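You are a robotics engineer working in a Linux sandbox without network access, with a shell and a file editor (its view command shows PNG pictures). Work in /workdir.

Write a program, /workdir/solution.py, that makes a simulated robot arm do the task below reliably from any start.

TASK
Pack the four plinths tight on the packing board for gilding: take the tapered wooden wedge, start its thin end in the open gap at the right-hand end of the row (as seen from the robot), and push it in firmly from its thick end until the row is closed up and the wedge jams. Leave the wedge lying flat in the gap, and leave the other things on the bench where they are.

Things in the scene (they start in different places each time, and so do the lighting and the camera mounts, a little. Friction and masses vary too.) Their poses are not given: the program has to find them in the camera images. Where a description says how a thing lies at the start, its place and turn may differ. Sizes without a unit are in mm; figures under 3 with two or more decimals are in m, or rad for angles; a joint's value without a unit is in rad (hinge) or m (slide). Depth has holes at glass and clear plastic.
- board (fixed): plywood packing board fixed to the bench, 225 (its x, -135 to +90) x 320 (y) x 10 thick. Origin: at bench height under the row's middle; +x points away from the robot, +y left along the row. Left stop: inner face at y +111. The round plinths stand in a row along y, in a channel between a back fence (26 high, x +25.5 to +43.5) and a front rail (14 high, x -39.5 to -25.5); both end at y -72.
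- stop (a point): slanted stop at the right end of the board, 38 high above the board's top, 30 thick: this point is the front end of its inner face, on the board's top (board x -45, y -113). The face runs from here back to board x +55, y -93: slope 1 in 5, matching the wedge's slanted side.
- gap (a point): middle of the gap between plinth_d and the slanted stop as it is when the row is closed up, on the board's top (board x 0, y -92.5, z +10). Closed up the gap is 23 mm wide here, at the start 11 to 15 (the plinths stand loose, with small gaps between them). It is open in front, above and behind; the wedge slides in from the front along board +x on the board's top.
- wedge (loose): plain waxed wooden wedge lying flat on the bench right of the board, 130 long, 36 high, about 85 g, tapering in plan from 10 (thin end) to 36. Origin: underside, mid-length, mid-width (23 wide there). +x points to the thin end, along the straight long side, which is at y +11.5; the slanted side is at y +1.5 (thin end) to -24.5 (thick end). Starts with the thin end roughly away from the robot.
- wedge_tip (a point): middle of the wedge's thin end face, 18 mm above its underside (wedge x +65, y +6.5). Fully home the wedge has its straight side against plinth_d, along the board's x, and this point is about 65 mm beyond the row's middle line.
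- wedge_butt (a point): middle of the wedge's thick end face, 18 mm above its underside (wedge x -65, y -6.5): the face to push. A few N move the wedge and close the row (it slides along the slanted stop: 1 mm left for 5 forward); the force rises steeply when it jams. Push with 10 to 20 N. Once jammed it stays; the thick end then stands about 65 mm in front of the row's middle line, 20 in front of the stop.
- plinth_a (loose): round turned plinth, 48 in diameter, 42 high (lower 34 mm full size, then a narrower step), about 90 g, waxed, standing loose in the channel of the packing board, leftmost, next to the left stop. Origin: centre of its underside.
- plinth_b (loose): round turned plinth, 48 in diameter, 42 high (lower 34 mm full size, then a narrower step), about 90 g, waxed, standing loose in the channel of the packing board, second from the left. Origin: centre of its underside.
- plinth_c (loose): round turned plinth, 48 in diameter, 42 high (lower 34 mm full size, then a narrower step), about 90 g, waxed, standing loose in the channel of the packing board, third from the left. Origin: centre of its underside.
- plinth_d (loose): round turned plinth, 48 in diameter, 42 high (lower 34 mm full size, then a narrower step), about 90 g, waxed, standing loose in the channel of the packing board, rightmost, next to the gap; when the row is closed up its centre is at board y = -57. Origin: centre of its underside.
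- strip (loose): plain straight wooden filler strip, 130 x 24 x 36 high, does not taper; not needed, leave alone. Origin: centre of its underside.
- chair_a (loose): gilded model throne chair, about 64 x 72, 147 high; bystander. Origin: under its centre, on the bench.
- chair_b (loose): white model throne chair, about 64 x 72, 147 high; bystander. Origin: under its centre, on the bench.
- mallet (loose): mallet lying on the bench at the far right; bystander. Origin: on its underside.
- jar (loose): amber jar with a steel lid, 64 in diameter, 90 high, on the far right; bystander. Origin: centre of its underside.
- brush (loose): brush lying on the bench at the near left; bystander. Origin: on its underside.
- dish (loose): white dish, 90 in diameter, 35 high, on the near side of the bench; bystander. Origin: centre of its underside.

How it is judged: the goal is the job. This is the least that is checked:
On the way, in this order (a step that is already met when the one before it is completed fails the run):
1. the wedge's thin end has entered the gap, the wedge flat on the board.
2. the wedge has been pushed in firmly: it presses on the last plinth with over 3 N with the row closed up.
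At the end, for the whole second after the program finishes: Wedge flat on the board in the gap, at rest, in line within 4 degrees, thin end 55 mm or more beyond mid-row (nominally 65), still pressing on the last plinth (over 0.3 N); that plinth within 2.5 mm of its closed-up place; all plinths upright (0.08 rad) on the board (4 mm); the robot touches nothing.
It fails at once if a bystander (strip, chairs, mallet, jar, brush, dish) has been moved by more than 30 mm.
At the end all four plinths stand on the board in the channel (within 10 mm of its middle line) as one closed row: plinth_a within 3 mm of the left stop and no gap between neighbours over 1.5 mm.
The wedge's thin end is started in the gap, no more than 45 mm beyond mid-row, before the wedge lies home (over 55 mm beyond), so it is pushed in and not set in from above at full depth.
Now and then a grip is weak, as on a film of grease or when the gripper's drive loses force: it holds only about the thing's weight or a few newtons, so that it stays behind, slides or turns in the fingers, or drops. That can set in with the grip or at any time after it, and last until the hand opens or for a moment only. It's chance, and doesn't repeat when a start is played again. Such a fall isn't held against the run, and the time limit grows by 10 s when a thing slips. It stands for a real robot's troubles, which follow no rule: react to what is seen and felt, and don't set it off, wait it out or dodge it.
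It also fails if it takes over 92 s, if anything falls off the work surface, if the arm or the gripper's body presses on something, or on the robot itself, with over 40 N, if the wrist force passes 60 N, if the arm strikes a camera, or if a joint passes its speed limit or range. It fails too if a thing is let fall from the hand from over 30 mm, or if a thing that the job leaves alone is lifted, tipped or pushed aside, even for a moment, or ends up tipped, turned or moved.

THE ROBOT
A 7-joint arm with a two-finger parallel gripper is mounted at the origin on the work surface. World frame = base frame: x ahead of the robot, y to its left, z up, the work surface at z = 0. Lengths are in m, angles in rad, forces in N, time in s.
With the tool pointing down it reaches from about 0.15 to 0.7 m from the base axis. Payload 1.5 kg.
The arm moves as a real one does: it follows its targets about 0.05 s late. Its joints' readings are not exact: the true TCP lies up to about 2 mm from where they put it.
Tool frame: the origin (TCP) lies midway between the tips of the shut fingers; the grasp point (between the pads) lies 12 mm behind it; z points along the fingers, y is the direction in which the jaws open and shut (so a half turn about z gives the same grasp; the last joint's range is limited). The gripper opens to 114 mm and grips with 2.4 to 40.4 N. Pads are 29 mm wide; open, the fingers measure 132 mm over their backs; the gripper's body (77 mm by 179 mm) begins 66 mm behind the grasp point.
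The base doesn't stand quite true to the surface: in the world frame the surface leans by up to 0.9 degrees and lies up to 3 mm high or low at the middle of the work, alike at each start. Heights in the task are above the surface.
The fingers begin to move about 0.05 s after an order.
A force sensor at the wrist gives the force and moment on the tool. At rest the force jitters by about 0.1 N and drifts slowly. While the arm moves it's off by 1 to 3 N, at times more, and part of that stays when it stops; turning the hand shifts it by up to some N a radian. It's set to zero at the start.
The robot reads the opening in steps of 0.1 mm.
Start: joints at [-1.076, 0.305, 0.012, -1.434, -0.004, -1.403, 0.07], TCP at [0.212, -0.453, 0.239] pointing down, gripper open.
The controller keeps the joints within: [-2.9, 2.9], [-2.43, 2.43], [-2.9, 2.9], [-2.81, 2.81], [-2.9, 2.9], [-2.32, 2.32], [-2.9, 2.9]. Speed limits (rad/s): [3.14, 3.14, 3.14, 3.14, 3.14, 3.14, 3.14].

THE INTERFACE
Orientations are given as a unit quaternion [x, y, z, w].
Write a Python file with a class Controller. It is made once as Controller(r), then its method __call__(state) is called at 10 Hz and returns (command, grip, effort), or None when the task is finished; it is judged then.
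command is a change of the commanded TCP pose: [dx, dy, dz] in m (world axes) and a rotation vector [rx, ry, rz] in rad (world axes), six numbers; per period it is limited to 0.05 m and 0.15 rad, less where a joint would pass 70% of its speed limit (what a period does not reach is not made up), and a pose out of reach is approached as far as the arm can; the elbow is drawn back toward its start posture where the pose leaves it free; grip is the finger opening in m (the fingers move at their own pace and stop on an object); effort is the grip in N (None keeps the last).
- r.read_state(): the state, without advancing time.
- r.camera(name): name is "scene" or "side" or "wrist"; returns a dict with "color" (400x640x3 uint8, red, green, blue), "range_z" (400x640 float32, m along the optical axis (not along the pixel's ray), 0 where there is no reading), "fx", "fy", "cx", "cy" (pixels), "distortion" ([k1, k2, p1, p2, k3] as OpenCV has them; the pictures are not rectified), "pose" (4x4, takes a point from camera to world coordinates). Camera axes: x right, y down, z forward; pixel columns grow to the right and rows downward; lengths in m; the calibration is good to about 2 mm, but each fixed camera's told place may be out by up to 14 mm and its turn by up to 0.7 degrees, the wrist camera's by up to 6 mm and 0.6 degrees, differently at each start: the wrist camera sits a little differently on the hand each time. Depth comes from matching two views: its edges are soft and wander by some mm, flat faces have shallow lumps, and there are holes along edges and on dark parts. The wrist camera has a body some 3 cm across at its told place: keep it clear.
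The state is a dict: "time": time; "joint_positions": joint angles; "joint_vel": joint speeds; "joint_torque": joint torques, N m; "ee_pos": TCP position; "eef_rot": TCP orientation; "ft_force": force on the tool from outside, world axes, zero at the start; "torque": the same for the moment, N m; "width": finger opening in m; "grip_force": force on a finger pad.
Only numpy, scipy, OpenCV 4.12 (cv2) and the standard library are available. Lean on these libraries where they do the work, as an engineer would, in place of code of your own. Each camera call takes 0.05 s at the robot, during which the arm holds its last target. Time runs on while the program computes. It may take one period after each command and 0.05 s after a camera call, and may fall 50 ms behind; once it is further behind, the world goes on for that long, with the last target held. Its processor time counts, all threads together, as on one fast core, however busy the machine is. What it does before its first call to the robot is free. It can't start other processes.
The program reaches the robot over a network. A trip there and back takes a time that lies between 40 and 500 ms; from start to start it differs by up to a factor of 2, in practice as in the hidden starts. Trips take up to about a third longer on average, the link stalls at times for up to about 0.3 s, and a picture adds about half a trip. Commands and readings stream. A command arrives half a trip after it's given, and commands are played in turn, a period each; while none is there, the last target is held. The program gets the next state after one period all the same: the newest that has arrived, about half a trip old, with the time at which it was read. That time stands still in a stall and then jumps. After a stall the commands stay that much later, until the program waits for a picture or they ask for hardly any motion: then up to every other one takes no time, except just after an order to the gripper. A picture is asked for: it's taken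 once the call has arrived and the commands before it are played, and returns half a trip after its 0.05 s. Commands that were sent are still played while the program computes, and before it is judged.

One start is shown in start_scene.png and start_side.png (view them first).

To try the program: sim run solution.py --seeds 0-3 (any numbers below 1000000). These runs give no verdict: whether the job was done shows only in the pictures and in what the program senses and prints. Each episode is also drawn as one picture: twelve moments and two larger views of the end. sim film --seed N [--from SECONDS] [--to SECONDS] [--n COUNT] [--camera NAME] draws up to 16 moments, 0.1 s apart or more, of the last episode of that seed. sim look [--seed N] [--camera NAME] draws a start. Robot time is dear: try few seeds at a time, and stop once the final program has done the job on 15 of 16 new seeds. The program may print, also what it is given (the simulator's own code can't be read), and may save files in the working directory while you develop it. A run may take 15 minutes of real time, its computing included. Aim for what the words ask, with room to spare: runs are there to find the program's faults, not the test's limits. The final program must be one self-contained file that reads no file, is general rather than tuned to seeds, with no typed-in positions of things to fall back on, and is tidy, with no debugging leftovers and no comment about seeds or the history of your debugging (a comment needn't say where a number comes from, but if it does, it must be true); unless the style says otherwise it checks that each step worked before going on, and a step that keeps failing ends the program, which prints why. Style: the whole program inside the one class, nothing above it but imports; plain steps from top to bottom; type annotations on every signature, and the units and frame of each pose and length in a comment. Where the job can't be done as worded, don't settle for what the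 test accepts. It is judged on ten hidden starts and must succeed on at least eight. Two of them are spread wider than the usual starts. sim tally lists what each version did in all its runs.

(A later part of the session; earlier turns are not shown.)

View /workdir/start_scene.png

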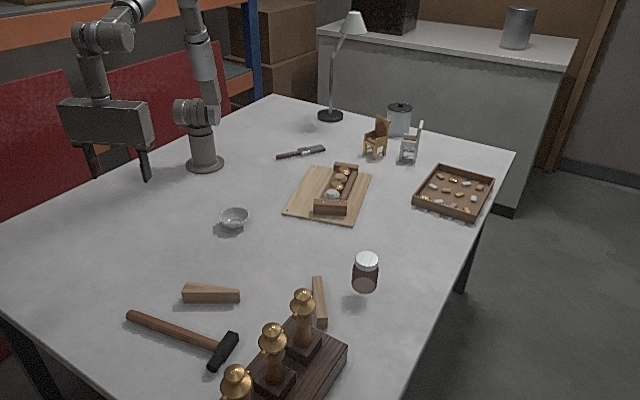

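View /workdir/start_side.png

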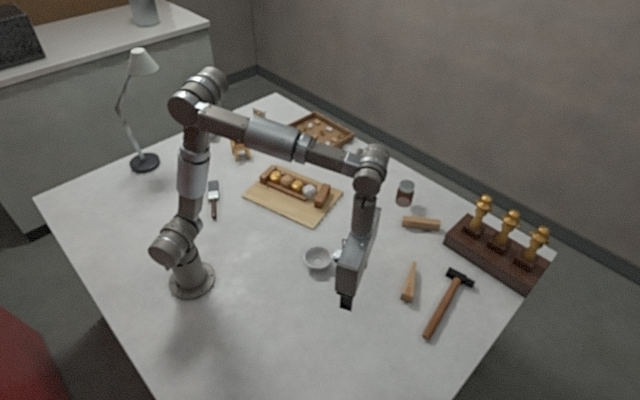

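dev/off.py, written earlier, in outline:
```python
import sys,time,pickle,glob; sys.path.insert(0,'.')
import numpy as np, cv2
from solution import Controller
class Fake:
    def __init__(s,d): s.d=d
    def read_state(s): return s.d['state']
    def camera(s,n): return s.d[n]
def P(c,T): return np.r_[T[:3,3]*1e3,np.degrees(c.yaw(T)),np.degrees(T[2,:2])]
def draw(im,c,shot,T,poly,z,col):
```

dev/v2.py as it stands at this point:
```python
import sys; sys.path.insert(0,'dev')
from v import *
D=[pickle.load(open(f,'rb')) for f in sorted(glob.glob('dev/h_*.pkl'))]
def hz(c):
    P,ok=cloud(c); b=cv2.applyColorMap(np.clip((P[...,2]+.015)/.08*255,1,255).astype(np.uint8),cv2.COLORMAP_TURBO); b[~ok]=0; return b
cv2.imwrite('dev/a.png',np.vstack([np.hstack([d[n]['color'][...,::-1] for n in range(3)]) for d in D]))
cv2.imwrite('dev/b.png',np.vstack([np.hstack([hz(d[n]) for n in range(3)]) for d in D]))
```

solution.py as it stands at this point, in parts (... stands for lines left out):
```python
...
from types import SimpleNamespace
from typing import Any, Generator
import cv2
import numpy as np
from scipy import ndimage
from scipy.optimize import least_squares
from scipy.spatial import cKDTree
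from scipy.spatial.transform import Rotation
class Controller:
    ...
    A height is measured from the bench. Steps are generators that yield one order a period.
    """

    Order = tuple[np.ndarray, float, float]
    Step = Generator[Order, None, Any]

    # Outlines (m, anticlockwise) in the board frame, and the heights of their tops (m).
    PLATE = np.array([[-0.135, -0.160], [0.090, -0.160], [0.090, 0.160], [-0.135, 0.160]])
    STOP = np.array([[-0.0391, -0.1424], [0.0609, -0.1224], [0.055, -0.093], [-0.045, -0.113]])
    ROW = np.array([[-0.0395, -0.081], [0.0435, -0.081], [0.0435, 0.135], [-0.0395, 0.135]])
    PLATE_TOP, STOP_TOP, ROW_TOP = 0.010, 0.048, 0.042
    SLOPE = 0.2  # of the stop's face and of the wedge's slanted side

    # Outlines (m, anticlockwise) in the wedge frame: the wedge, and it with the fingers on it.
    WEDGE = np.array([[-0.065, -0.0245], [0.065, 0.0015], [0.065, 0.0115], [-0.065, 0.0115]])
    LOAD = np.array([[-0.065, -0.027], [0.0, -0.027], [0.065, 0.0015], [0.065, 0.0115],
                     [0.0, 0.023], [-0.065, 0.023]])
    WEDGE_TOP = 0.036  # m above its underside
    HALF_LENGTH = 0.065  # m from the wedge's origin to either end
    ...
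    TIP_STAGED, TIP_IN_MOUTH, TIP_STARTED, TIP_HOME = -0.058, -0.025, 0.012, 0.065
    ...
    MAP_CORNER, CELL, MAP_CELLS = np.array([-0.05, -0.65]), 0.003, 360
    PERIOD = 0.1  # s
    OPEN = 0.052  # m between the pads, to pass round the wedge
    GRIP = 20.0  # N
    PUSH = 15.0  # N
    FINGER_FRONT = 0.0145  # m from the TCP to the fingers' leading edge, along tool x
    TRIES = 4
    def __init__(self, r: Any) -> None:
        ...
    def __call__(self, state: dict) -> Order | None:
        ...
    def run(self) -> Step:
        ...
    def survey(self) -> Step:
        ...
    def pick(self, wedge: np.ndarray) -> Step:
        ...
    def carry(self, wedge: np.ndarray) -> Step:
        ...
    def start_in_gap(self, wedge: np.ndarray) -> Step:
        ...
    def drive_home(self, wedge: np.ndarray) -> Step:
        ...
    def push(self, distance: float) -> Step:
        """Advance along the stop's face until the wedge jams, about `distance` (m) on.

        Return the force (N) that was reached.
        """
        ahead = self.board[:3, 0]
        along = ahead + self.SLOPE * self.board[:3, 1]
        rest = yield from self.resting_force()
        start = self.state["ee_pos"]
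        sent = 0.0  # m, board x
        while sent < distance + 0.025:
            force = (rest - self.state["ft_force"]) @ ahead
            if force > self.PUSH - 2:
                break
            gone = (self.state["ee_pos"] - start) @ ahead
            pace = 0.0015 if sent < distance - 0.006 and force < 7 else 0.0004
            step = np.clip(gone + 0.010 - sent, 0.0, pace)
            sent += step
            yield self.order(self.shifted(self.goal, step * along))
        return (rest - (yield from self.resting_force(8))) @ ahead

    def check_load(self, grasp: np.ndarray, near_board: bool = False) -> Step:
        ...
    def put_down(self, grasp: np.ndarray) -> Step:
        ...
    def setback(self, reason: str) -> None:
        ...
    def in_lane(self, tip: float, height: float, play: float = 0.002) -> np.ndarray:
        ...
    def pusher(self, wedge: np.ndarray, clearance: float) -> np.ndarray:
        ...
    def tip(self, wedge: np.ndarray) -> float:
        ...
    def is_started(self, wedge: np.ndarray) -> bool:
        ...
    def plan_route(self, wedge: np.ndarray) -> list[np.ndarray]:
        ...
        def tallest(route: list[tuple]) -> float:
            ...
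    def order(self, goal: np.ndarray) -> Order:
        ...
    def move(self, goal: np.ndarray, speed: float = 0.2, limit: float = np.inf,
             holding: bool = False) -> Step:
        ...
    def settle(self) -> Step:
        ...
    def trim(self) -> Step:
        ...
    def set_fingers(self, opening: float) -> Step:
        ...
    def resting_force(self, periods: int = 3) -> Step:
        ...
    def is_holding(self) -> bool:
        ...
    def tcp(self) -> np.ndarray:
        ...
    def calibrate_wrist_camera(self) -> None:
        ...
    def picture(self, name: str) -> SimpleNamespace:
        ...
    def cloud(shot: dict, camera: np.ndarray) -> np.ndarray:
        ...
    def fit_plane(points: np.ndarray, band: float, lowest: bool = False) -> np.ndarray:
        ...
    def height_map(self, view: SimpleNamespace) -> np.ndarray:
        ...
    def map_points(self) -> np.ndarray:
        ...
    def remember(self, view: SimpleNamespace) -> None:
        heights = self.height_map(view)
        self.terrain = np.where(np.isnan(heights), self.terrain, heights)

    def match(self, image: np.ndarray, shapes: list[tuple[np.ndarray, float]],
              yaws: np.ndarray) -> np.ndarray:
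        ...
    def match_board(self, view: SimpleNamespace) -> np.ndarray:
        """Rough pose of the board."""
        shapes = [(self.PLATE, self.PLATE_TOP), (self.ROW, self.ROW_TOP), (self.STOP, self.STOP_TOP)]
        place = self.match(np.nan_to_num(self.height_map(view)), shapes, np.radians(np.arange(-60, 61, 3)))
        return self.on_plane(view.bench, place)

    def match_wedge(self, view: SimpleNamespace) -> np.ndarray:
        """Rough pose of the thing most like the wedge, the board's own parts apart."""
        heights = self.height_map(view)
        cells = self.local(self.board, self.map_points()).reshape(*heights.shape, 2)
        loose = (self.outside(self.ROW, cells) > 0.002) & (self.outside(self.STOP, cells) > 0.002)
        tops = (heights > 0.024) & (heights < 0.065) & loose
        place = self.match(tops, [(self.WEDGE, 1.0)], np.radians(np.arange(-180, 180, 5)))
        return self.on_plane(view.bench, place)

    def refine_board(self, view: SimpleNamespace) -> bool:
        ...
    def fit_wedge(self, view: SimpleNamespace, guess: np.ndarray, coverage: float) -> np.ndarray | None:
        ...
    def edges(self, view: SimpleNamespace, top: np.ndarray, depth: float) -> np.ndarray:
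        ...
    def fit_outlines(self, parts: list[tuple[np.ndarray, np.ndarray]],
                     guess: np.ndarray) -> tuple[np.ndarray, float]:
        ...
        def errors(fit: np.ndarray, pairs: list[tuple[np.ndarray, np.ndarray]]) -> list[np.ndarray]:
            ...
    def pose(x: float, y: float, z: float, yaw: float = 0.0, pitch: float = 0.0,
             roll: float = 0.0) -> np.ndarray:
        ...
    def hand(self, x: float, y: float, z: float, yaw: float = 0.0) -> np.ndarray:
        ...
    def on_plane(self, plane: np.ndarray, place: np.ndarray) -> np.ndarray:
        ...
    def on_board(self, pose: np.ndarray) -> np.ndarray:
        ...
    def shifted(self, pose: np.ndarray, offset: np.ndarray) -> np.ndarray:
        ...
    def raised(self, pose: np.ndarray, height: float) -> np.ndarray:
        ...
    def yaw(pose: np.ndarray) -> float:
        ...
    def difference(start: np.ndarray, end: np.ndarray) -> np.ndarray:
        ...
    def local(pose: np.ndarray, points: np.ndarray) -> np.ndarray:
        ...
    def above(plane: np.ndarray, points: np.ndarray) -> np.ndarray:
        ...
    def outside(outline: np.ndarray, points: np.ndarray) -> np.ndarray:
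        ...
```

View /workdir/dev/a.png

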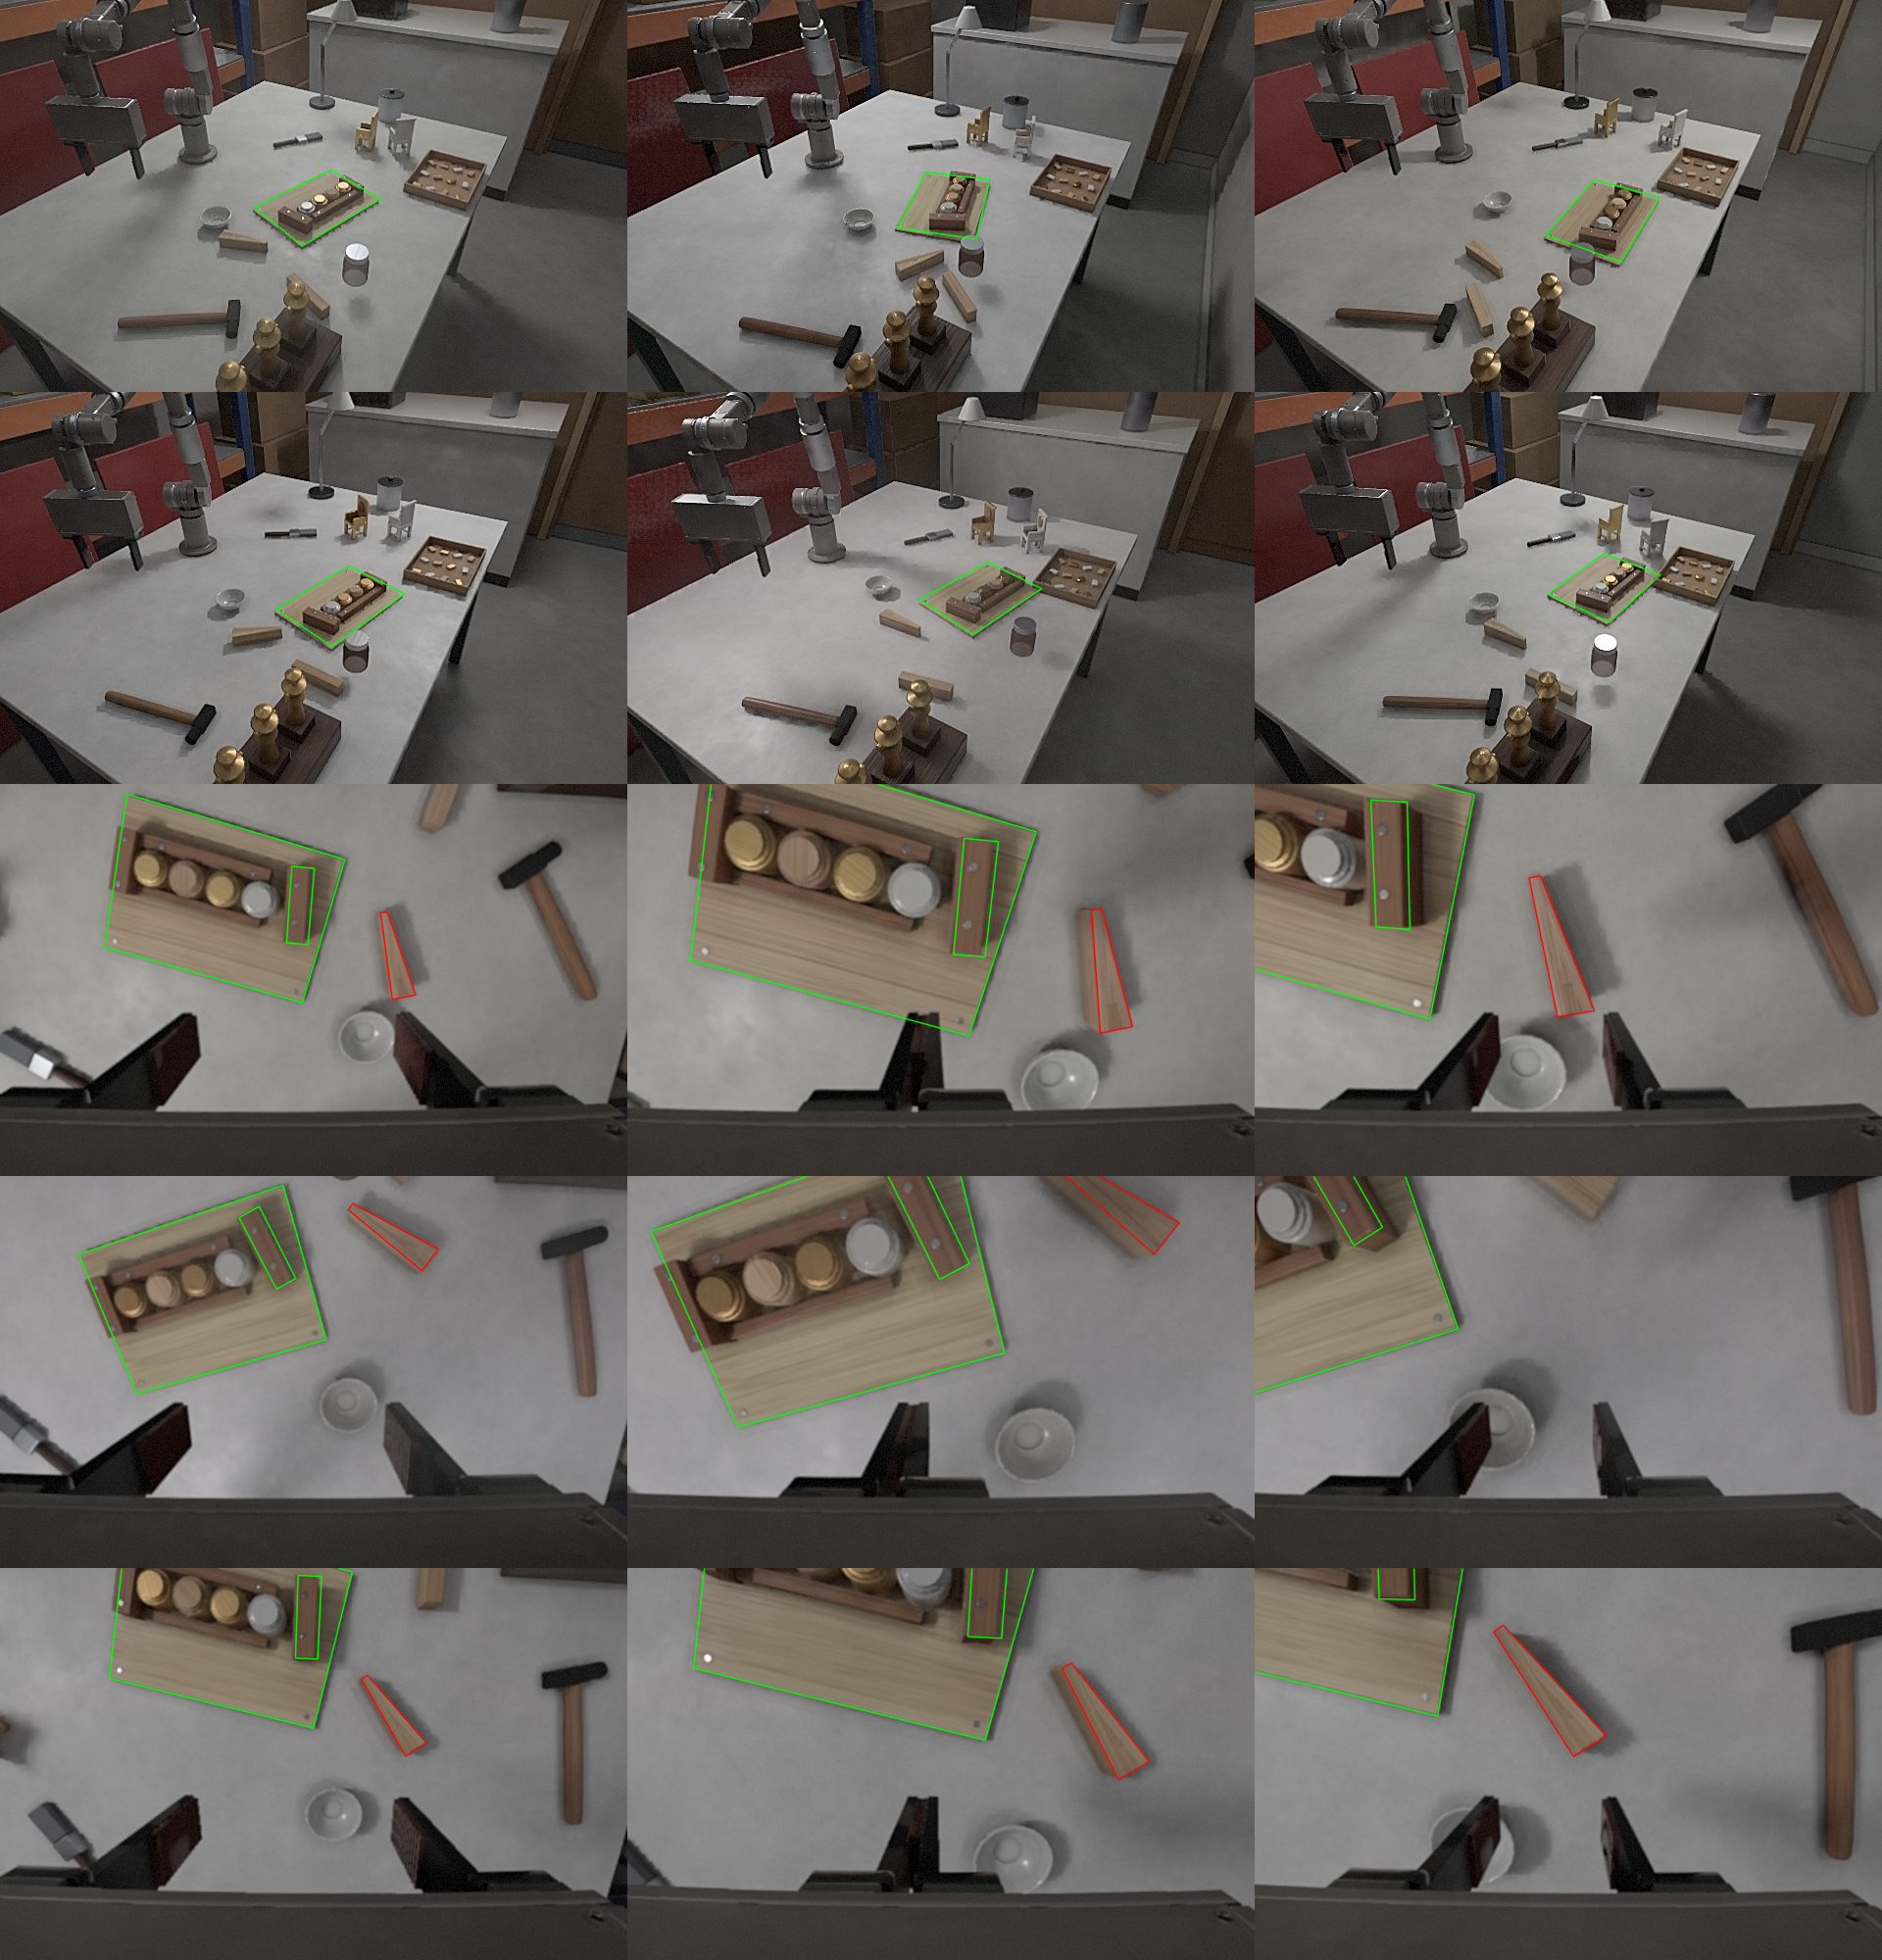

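```bash
cd /workdir; cat > dev/off2.py <<'E'
import sys; sys.path.insert(0,'dev')
from off import *
ims=[]
for f in sorted(glob.glob('dev/h_*.pkl')):
    d=pickle.load(open(f,'rb')); fk=Fake(dict(G[0])); c=Controller(fk); c.calibrate_wrist_camera(); c.mount_fix=np.eye(4)
    for n in range(2):
        fk.d['wrist']=d[n]; v=c.picture('wrist')
        if n==0: c.board=c.match_board(v)
        pl,cov=c.fit_outlines([(c.PLATE,c.edges(v,v.bench+[0,0,.01],.005))],c.board); B=c.on_plane(v.bench,pl)
        pl,cov2=c.fit_outlines([(c.STOP,c.edges(v,v.bench+[0,0,.048],.008))],B); S=c.on_plane(v.bench,pl)
        T=np.linalg.inv(B)@S; print(P(c,T),(T@[0,-.118,0,1])*1e3-[0,-118,0,0],cov,cov2)
        q=c.local(B,v.points[...,:2]).reshape(-1,2); h=v.heights.ravel()
        print('  heights',np.median(h[c.outside(c.STOP,q)<-.007])*1e3,np.median(h[(abs(q[:,0]+.09)<.03)&(abs(q[:,1])<.14)&(h<.1)])*1e3)
        if n==1 or len(ims)==2:
          im=np.zeros((560,760,3),np.uint8)
          for top,dep,col in((.01,.005,(255,255,255)),(.048,.008,(0,255,255)),(.052,.004,(255,0,255)),(.024,.007,(255,255,0))):
            e=c.local(B,c.edges(v,v.bench+[0,0,top],dep))
            for x,y in e: cv2.circle(im,(int(380-y*2000),int(230-x*2000)),0,col)
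          for poly in(c.PLATE,c.STOP,c.ROW): cv2.polylines(im,[np.int32(np.c_[380-poly[:,1]*2000,230-poly[:,0]*2000])],True,(0,0,255))
          ims.append(im)
cv2.imwrite('dev/a.png',np.vstack([np.hstack(ims[:2]),np.hstack(ims[2:4])]))
E
python3 dev/off2.py
```

View /workdir/dev/a.png

```text
[-0.69  5.26 -0.    0.65 -0.    0.  ] [   0.64    5.27   -0.   1000.  ] 0.8841911764705882 0.859375
  heights 47.845882095726914 9.97858892644651
[ 0.5   4.29 -0.   -0.2   0.   -0.  ] [   0.08    4.29   -0.   1000.  ] 0.6709558823529411 1.0
  heights 48.00394295756694 10.027974893021927
[ 1.02  4.12  0.   -0.76 -0.    0.  ] [  -0.54    4.13    0.   1000.  ] 0.8658088235294118 0.984375
  heights 48.08819385299606 10.109867898583834
[-0.59  4.07  0.    0.46  0.   -0.  ] [   0.37    4.08    0.   1000.  ] 0.7261029411764706 0.8046875
  heights 48.18107196740469 10.086080215908265
[ 0.99  4.73  0.   -0.52 -0.   -0.  ] [  -0.08    4.74    0.   1000.  ] 0.5882352941176471 0.9140625
  heights 48.028445180769836 9.89743848759064
[-2.62  4.79  0.    0.74  0.    0.  ] [  -1.09    4.8     0.   1000.  ] 0.5404411764705882 0.53125
  heights 48.047580142001394 9.97684103809149
```

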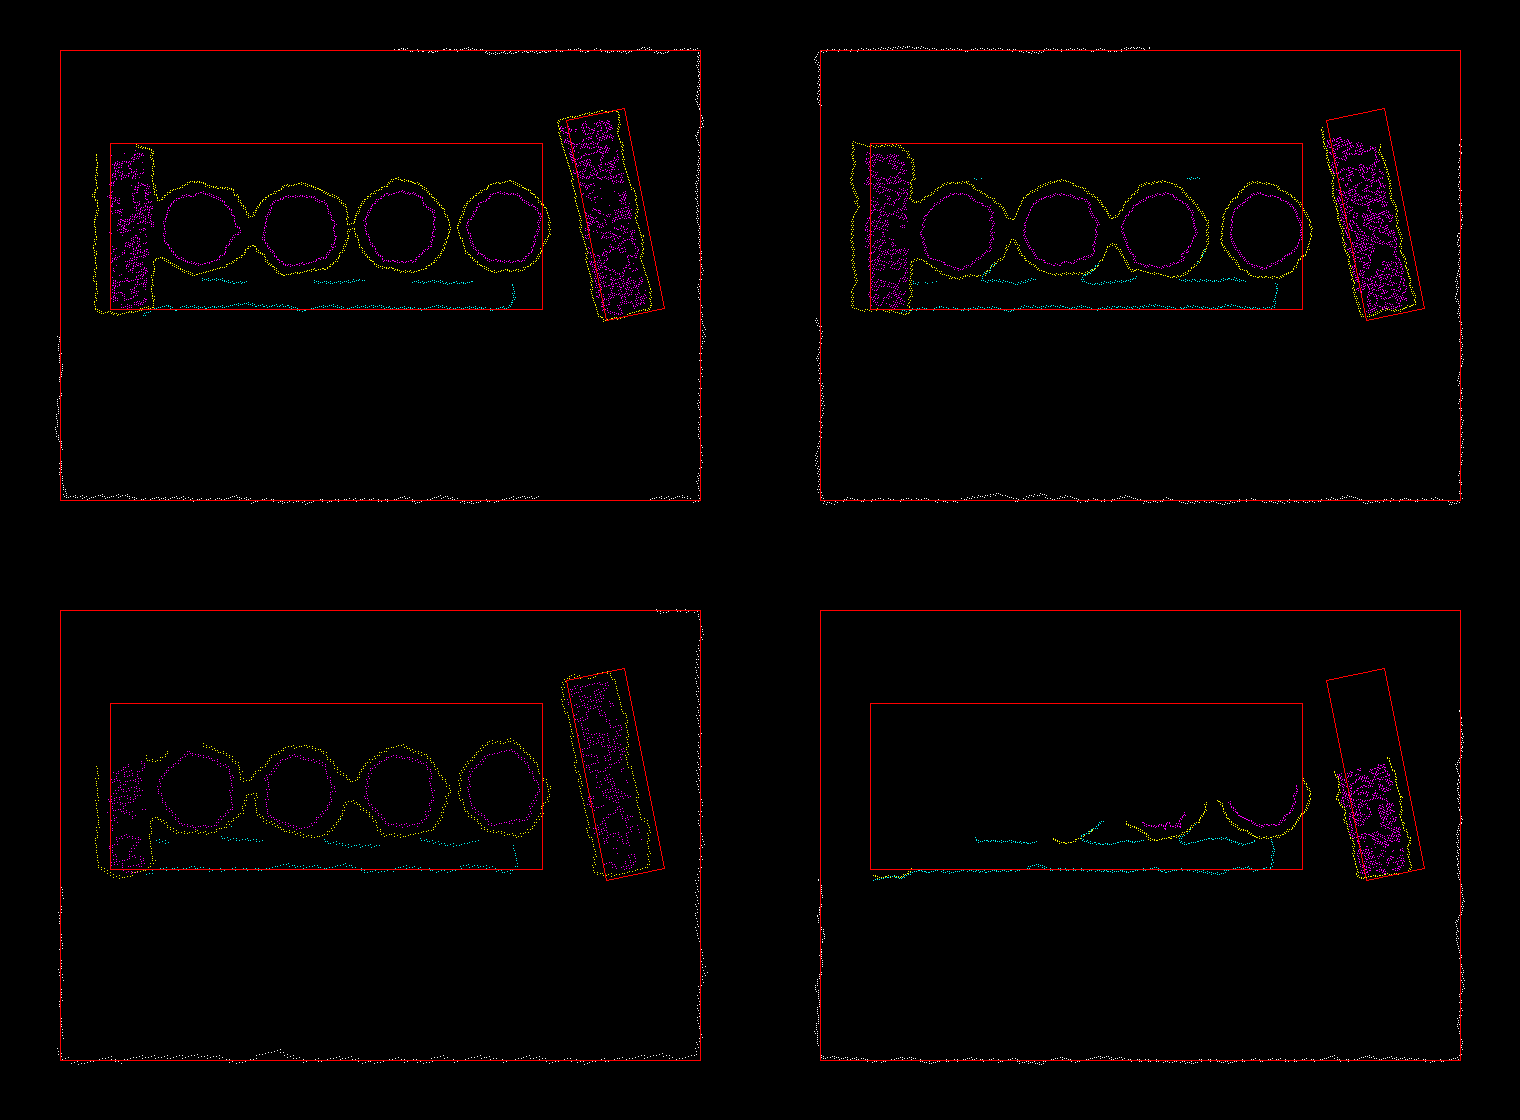

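```bash
cd /workdir; python3 - <<'E'
s=open('solution.py').read()
s=s.replace("[[-0.135, -0.160], [0.090, -0.160], [0.090, 0.160], [-0.135, 0.160]]","[[-0.135, -0.165], [0.090, -0.165], [0.090, 0.155], [-0.135, 0.155]]")
s=s.replace("[0.0435, 0.135], [-0.0395, 0.135]","[0.0435, 0.137], [-0.0395, 0.137]")
s=s.replace("""        place = self.match(np.nan_to_num(self.height_map(view)), shapes, np.radians(np.arange(-60, 61, 3)))
""","""        heights = self.height_map(view)
        low = np.where(heights < 0.06, heights, 0.0)
        place = self.match(low, shapes, np.radians(np.arange(-60, 61, 3)))
""")
open('solution.py','w').write(s)
E
python3 dev/off.py | head -8
cat > dev/tail.py <<'E'

import pickle as _pk, time as _t
_Base=Controller
class _Rec:
    def __init__(s,r,log): s.r=r; s.log=log
    def read_state(s): return s.r.read_state()
    def camera(s,n):
        c=s.r.camera(n); s.log['shots'].append((n,s.r.read_state(),c)); return c
def _P(c,T): return None if T is None else np.round(np.r_[T[:3,3]*1e3,np.degrees(c.yaw(T)),np.degrees(T[2,:2])],1).tolist()
class Controller(_Base):
    def __init__(s,r):
        s.log={'shots':[],'track':[],'fits':[]}; super().__init__(_Rec(r,s.log))
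    def where(s):
        g=s.steps; n=[]
        while g is not None and hasattr(g,'gi_code'): n.append(g.gi_code.co_name); g=g.gi_yieldfrom
        return '/'.join(n[1:])
    def fit_outlines(s,*a):
        r=super().fit_outlines(*a); s.cov=r[1]; return r
    def fit_wedge(s,view,guess,*a,**k):
        s.cov=-1; w=super().fit_wedge(view,guess,*a,**k)
        s.log['fits'].append((len(s.log['shots'])-1,s.mount_fix,s.board,w,guess))
        print('%.1f wedge'%s.state['time'],_P(s,None if w is None else s.on_board(w)),'guess',_P(s,s.on_board(guess)),'cov %.2f'%s.cov,'w %.1f'%(s.state['width']*1e3)); return w
    def refine_board(s,v):
        r=super().refine_board(v); print('%.1f board'%s.state['time'],_P(s,s.board),'cov %.2f'%s.cov); return r
    def plan_route(s,w):
        r=super().plan_route(w); print('route',[_P(s,s.on_board(p))[:4] for p in r]); return r
    def __call__(s,st):
        o=super().__call__(st); s.log['track'].append((st,s.goal,s.where(),s.board))
        if o is None:
            for n in ('wrist',): s.robot.camera(n)
            f='/workdir/dev/r_%d.pkl'%int(_t.time()*1000); _pk.dump(s.log,open(f,'wb')); print(f)
        return o
E
cat > dev/go.sh <<'E'
cd /workdir; cat solution.py dev/tail.py > dev/logged.py; sim run dev/logged.py --seeds $1
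E
bash dev/go.sh 0-1
```

```text
-2.982422709465027 [552.12 -45.02  17.5  -18.    -0.08   0.56] 0.08093807100000006 0.07921305999999984 0.305951654
3.0754711478948593 [554.34  -7.08  -4.12  18.     0.67   0.22] 0.07204821299999997 0.07725709300000005 0.30390414100000007
-1.2682341039180756 [675.91 -46.18 -11.68   3.     0.66  -0.27] 0.07128860200000009 0.0733703659999998 0.3279437780000003
-2.0740777254104614 [635.98 -40.41   2.2  -15.     0.34   0.8 ] 0.07186857599999996 0.07279164600000021 0.30590972900000013
-1.4329031109809875 [617.16  51.6    5.44 -15.     0.03   0.02] 0.07204726099999981 0.07480978800000004 0.30306260500000004
-2.673894166946411 [618.73  81.59  -1.16  -6.     0.18  -0.25] 0.07288112200000008 0.07452663799999959 0.30448496500000033
rough [551.53 -42.63   0.74 -15.     0.07   0.35]
   cov 0.8809523809523809
seed 0: stopped at 92.01 s: out of time (92.01 s, 0.86 s of it while the program computed)
  peaks (forces smoothed over 0.04 s; joint_speed as a share of its limit): {'wrist_N': 14.64, 'joint_speed': 0.23}
  printed:
    4.7 board [548.7, -40.8, 1.6, -16.5, 0.2, 0.4] cov 0.79
    4.7 wedge [-21.5, -273.7, -0.1, 26.7, -0.3, 1.2] guess [-22.1, -276.2, 0.0, 26.5, -0.0, 0.0] cov 0.82 w 52.0
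    8.3 wedge [-20.5, -279.2, 0.6, 26.7, -0.3, -0.5] guess [-21.5, -273.7, -0.1, 26.7, -0.3, 1.2] cov 0.96 w 52.0
    route [[-20.5, -279.2, 46.0, 26.7], [-123.0, -279.2, 46.0, -0.0], [-123.0, -115.1, 46.0, -0.0]]
    13.6 wedge [-18.0, -277.6, 46.5, 25.2, -0.2, 0.5] guess [-20.4, -278.6, 46.2, 26.7, 0.1, 0.1] cov 0.64 w 29.6
    18.0 board [549.2, -44.0, -0.2, -16.6, 0.1, 0.4] cov 0.38
    18.0 wedge [-124.4, -111.7, 47.8, 0.2, 0.1, 0.3] guess [-124.5, -111.7, 47.7, 0.2, 0.1, 0.1] cov 0.66 w 29.6
    27.6 wedge [-53.3, -99.1, 9.6, 0.4, 0.0, 0.2] guess [-51.1, -100.3, 10.4, 0.1, 0.3, 0.1] cov 0.86 w 0.4
seed 1: stopped at 92.01 s: out of time (92.01 s, 0.96 s of it while the program computed)
  peaks (forces smoothed over 0.04 s; joint_speed as a share of its limit): {'wrist_N': 14.06, 'joint_speed': 0.26}
  printed:
    5.3 board [543.7, -13.9, -2.2, 15.7, 0.1, -0.1] cov 0.83
    5.3 wedge [-18.5, -288.4, -0.1, 37.9, -0.4, 1.7] guess [-19.0, -293.1, -0.0, 39.3, 0.0, 0.0] cov 0.80 w 52.0
    9.1 wedge [-15.7, -293.3, 1.3, 37.9, -0.1, -1.0] guess [-18.5, -288.4, -0.1, 37.9, -0.4, 1.7] cov 0.99 w 52.0
    route [[-15.7, -293.3, 32.8, 37.9], [-123.0, -190.0, 32.8, 0.0], [-123.0, -115.1, 32.8, 0.0]]
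    14.2 wedge [-14.3, -292.3, 33.5, 37.8, -0.2, 0.8] guess [-15.1, -293.3, 32.6, 37.9, 0.1, -0.0] cov 0.61 w 29.4
    18.1 board [546.0, -14.7, -2.4, 15.6, 0.1, -0.1] cov 0.34
    18.1 wedge [-125.0, -114.0, 33.0, -0.0, -0.0, -0.1] guess [-124.9, -113.9, 32.8, 0.1, -0.0, -0.0] cov 0.62 w 29.4
    26.7 wedge [-51.5, -99.8, 9.8, 0.2, -0.0, 0.2] guess [-52.5, -101.6, 9.8, -0.0, 0.1, -0.0] cov 0.84 w 0.4
seed 0 drawn, picture: /workdir/pics/film_11_0.png
seed 1 drawn, picture: /workdir/pics/film_11_1.png
2 run
```

View /workdir/pics/film_11_0.png

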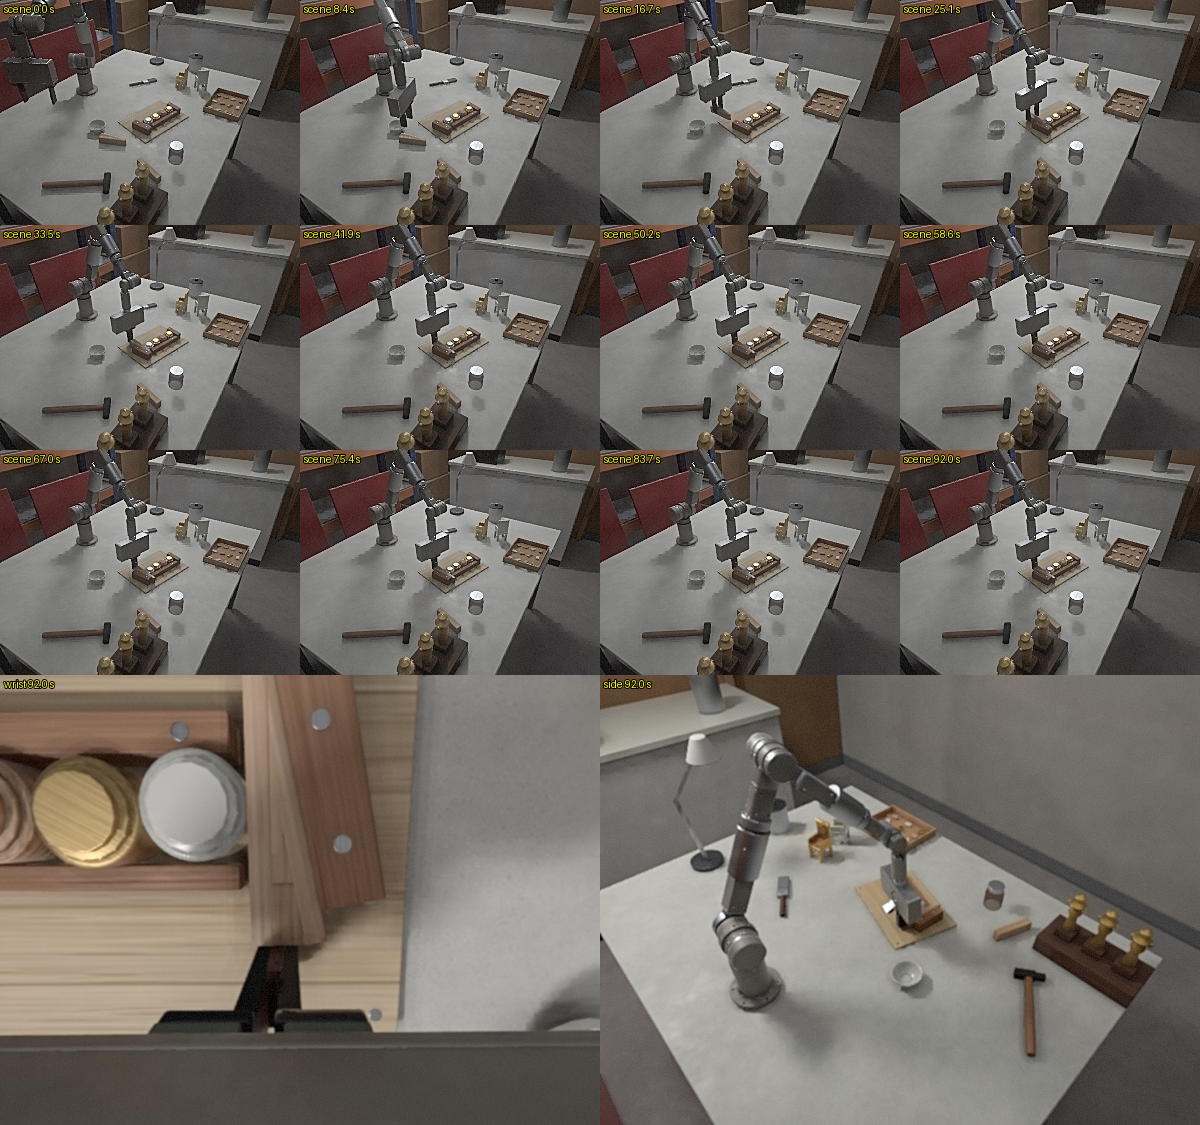

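```bash
cd /workdir; python3 - <<'E'
s=open('solution.py').read()
a=s.index("        start = self.state[\"ee_pos\"]\n        sent"); b=s.index("        return (rest - (yield from self.resting_force(8)))")
s=s[:a]+'''        sent = 0.0  # m, board x
        while sent < distance + 0.030:
            force = (rest - self.state["ft_force"]) @ ahead
            if force > self.PUSH - 1:
                break
            step = 0.002 if sent < distance and force < 7 else 0.0006  # m
            sent += step
            yield self.order(self.shifted(self.goal, step * along))
'''+s[b:]
open('solution.py','w').write(s)
E
bash dev/go.sh 0-3
cat > dev/tr.py <<'E'
import sys,pickle,numpy as np
np.set_printoptions(precision=1,suppress=True,linewidth=200,floatmode='fixed')
L=pickle.load(open(sys.argv[1],'rb')); a,b=float(sys.argv[2]),float(sys.argv[3]); k=int(sys.argv[4]) if len(sys.argv)>4 else 1
for st,g,w,B in L['track'][::k]:
    if a<=st['time']<=b:
        Bi=np.linalg.inv(B); print('%.2f'%st['time'],(Bi@np.r_[st['ee_pos'],1])[:3]*1e3,(Bi@g)[:3,3]*1e3,Bi[:3,:3]@st['ft_force'],'%.1f %.1f'%(st['width']*1e3,st['grip_force']),w)
E
```

```text
seed 0: ran (42.78 s, 1.03 s of it while the program computed)
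  peaks (forces smoothed over 0.04 s; joint_speed as a share of its limit): {'wrist_N': 18.71, 'joint_speed': 0.22}
  printed:
    4.7 board [548.7, -41.0, 1.6, -16.3, 0.2, 0.4] cov 0.79
    4.7 wedge [-22.2, -274.5, -0.1, 26.2, -0.3, 0.1] guess [-22.7, -276.0, 0.0, 26.3, -0.0, 0.0] cov 0.84 w 52.0
    8.3 wedge [-20.8, -279.2, 0.7, 26.2, -0.3, -1.2] guess [-22.2, -274.5, -0.1, 26.2, -0.3, 0.1] cov 0.97 w 52.0
    route [[-20.8, -279.2, 46.0, 26.2], [-123.0, -279.2, 46.0, 0.0], [-123.0, -115.1, 46.0, 0.0]]
    13.7 wedge [-18.6, -277.0, 46.5, 25.3, -0.2, 1.1] guess [-20.6, -278.5, 46.2, 26.2, 0.1, 0.1] cov 0.64 w 29.5
    18.0 board [549.1, -44.0, -0.2, -16.6, 0.1, 0.4] cov 0.37
    18.0 wedge [-124.4, -112.4, 47.8, 0.5, 0.1, 0.3] guess [-124.0, -112.3, 47.7, 0.3, 0.1, 0.1] cov 0.65 w 29.5
    27.5 wedge [-52.8, -99.4, 9.6, 0.2, 0.1, 0.1] guess [-51.1, -100.4, 10.3, 0.1, 0.3, 0.1] cov 0.88 w 0.4
    40.8 board [549.4, -42.7, 0.6, -16.5, 0.2, 0.4] cov 0.81
    40.8 wedge [4.1, -91.9, 10.1, 0.3, -0.1, 0.1] guess [0.0, -92.5, 10.0, -0.0, -0.0, 0.0] cov 0.60 w 0.4
    Pushed with 16.0 N; the thin end is 69.1 mm beyond mid-row, 0.3 degrees off line.
    Done: the wedge is jammed and the row is closed.
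    /workdir/dev/r_1799217790099.pkl
seed 1: ran (41.93 s, 1.07 s of it while the program computed)
  peaks (forces smoothed over 0.04 s; joint_speed as a share of its limit): {'wrist_N': 17.21, 'joint_speed': 0.25}
  printed:
    5.1 board [543.8, -13.9, -2.2, 15.6, 0.1, -0.1] cov 0.83
    5.1 wedge [-18.7, -288.7, -0.0, 37.4, -0.5, 2.0] guess [-18.8, -293.1, -0.0, 39.4, 0.0, 0.0] cov 0.86 w 52.0
    8.7 wedge [-15.9, -293.3, 1.4, 38.1, -0.2, -0.4] guess [-18.7, -288.7, -0.0, 37.4, -0.5, 2.0] cov 0.98 w 52.0
    route [[-15.9, -293.3, 32.7, 38.1], [-123.0, -190.0, 32.7, 0.0], [-123.0, -115.1, 32.7, 0.0]]
    13.8 wedge [-14.3, -292.2, 33.8, 37.8, -0.1, 0.4] guess [-15.2, -293.1, 32.8, 38.1, 0.1, -0.0] cov 0.61 w 29.4
    17.7 board [546.0, -14.6, -2.3, 15.6, 0.1, -0.1] cov 0.35
    17.7 wedge [-124.7, -113.9, 33.0, 0.1, -0.0, -0.0] guess [-124.7, -113.8, 32.8, 0.0, 0.0, -0.0] cov 0.61 w 29.4
    26.4 wedge [-51.3, -100.0, 9.8, 0.2, 0.0, 0.1] guess [-52.3, -101.7, 9.7, -0.0, 0.1, -0.1] cov 0.84 w 0.4
    40.1 board [545.4, -13.6, -2.0, 15.6, 0.1, -0.1] cov 0.80
    40.1 wedge [3.5, -92.5, 11.9, -0.1, -1.4, -0.1] guess [0.0, -92.5, 10.0, 0.0, 0.0, 0.0] cov 0.55 w 0.4
    Pushed with 15.3 N; the thin end is 68.5 mm beyond mid-row, -0.1 degrees off line.
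    Done: the wedge is jammed and the row is closed.
    /workdir/dev/r_1799217790270.pkl
seed 2: ran (43.85 s, 0.89 s of it while the program computed)
  peaks (forces smoothed over 0.04 s; joint_speed as a share of its limit): {'wrist_N': 18.62, 'joint_speed': 0.3}
  printed:
    5.3 board [634.9, -53.3, -3.8, -14.3, 0.3, -0.3] cov 0.85
    5.3 wedge [-83.1, -268.6, -0.1, 46.0, 0.2, -2.1] guess [-85.0, -267.7, -0.0, 44.3, 0.0, 0.0] cov 0.84 w 52.0
    9.9 wedge [-80.3, -271.7, -0.4, 46.3, 0.2, -0.3] guess [-83.1, -268.6, -0.1, 46.0, 0.2, -2.1] cov 0.99 w 52.0
    route [[-80.3, -271.7, 20.0, 46.3], [-123.0, -115.1, 20.0, -0.0]]
    15.2 wedge [-79.0, -270.1, 20.8, 46.0, -0.1, 0.3] guess [-80.3, -271.7, 20.2, 46.3, 0.0, -0.0] cov 0.64 w 29.8
    18.9 board [635.5, -54.0, -3.4, -14.5, 0.4, -0.3] cov 0.33
    18.9 wedge [-123.4, -114.8, 19.9, 0.2, -0.1, -0.0] guess [-123.4, -114.8, 19.8, 0.1, -0.0, -0.0] cov 0.64 w 29.8
    28.1 wedge [-52.8, -100.5, 9.5, 0.0, -0.0, 0.7] guess [-52.8, -101.2, 9.5, 0.0, 0.1, 0.0] cov 0.86 w 0.4
    41.8 board [635.3, -52.4, -3.1, -14.2, 0.3, -0.3] cov 0.81
    41.8 wedge [4.4, -92.7, 10.1, -0.2, -0.0, 0.1] guess [0.0, -92.5, 10.0, -0.0, -0.0, 0.0] cov 0.61 w 0.4
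    Pushed with 16.5 N; the thin end is 69.4 mm beyond mid-row, -0.2 degrees off line.
    Done: the wedge is jammed and the row is closed.
    /workdir/dev/r_1799217790729.pkl
seed 3: ran (68.13 s, 1.88 s of it while the program computed)
  peaks (forces smoothed over 0.04 s; joint_speed as a share of its limit): {'wrist_N': 18.77, 'joint_speed': 0.69}
  printed:
    6.1 board [677.3, -56.7, 1.8, 3.0, 0.1, 0.1] cov 0.83
    6.1 wedge [-130.6, -450.2, 0.4, -45.7, -0.3, 3.6] guess [-137.3, -459.5, 0.0, -48.0, 0.0, -0.0] cov 0.62 w 52.0
    10.8 wedge [-132.9, -450.6, 1.3, -46.5, 0.2, -0.8] guess [-130.6, -450.2, 0.4, -45.7, -0.3, 3.6] cov 0.62 w 52.0
    route [[-132.9, -450.6, 46.6, -46.5], [-123.0, -115.1, 46.6, 0.0]]
    16.5 wedge None guess [-132.4, -450.5, 46.7, -46.5, 0.0, 0.0] cov 0.10 w 24.1
    At 21.1 s the wedge slipped or met something on the way.
    26.8 wedge None guess [-138.9, -458.8, 0.3, -53.0, 0.0, -0.0] cov 0.57 w 52.0
    31.1 wedge [-219.6, -313.6, -0.1, -22.8, -0.6, 2.7] guess [-221.7, -316.3, -0.3, -23.0, -0.0, 0.0] cov 0.87 w 52.0
    34.2 wedge [-218.3, -315.4, -0.2, -23.2, -0.0, 0.1] guess [-219.6, -313.6, -0.1, -22.8, -0.6, 2.7] cov 0.99 w 52.0
    route [[-218.3, -315.4, 20.0, -23.2], [-123.0, -115.1, 20.0, 0.0]]
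    39.5 wedge [-223.0, -313.4, 20.1, -22.5, -0.3, 0.2] guess [-218.1, -315.0, 20.0, -23.1, 0.0, -0.0] cov 0.55 w 27.4
    43.5 board [678.7, -58.6, 1.0, 2.7, 0.0, 0.1] cov 0.33
    43.5 wedge [-123.4, -113.0, 20.7, -0.1, 0.1, 0.1] guess [-123.6, -113.2, 20.7, 0.3, 0.1, 0.0] cov 0.55 w 27.4
    52.5 wedge [-53.4, -99.3, 10.0, 0.9, 0.1, 0.4] guess [-52.2, -100.9, 10.3, 0.1, 0.1, -0.0] cov 0.84 w 0.4
    66.0 board [678.2, -57.2, 1.6, 2.9, 0.1, 0.1] cov 0.80
    66.0 wedge [4.2, -91.9, 13.3, 0.1, -2.7, -0.3] guess [0.0, -92.5, 10.0, -0.0, 0.0, 0.0] cov 0.53 w 0.4
    Pushed with 16.6 N; the thin end is 69.1 mm beyond mid-row, 0.1 degrees off line.
    Done: the wedge is jammed and the row is closed.
    /workdir/dev/r_1799217819161.pkl
seed 0 drawn, picture: /workdir/pics/film_15_0.png
seed 1 drawn, picture: /workdir/pics/film_15_1.png
seed 2 drawn, picture: /workdir/pics/film_15_2.png
seed 3 drawn, picture: /workdir/pics/film_15_3.png
4 run
```

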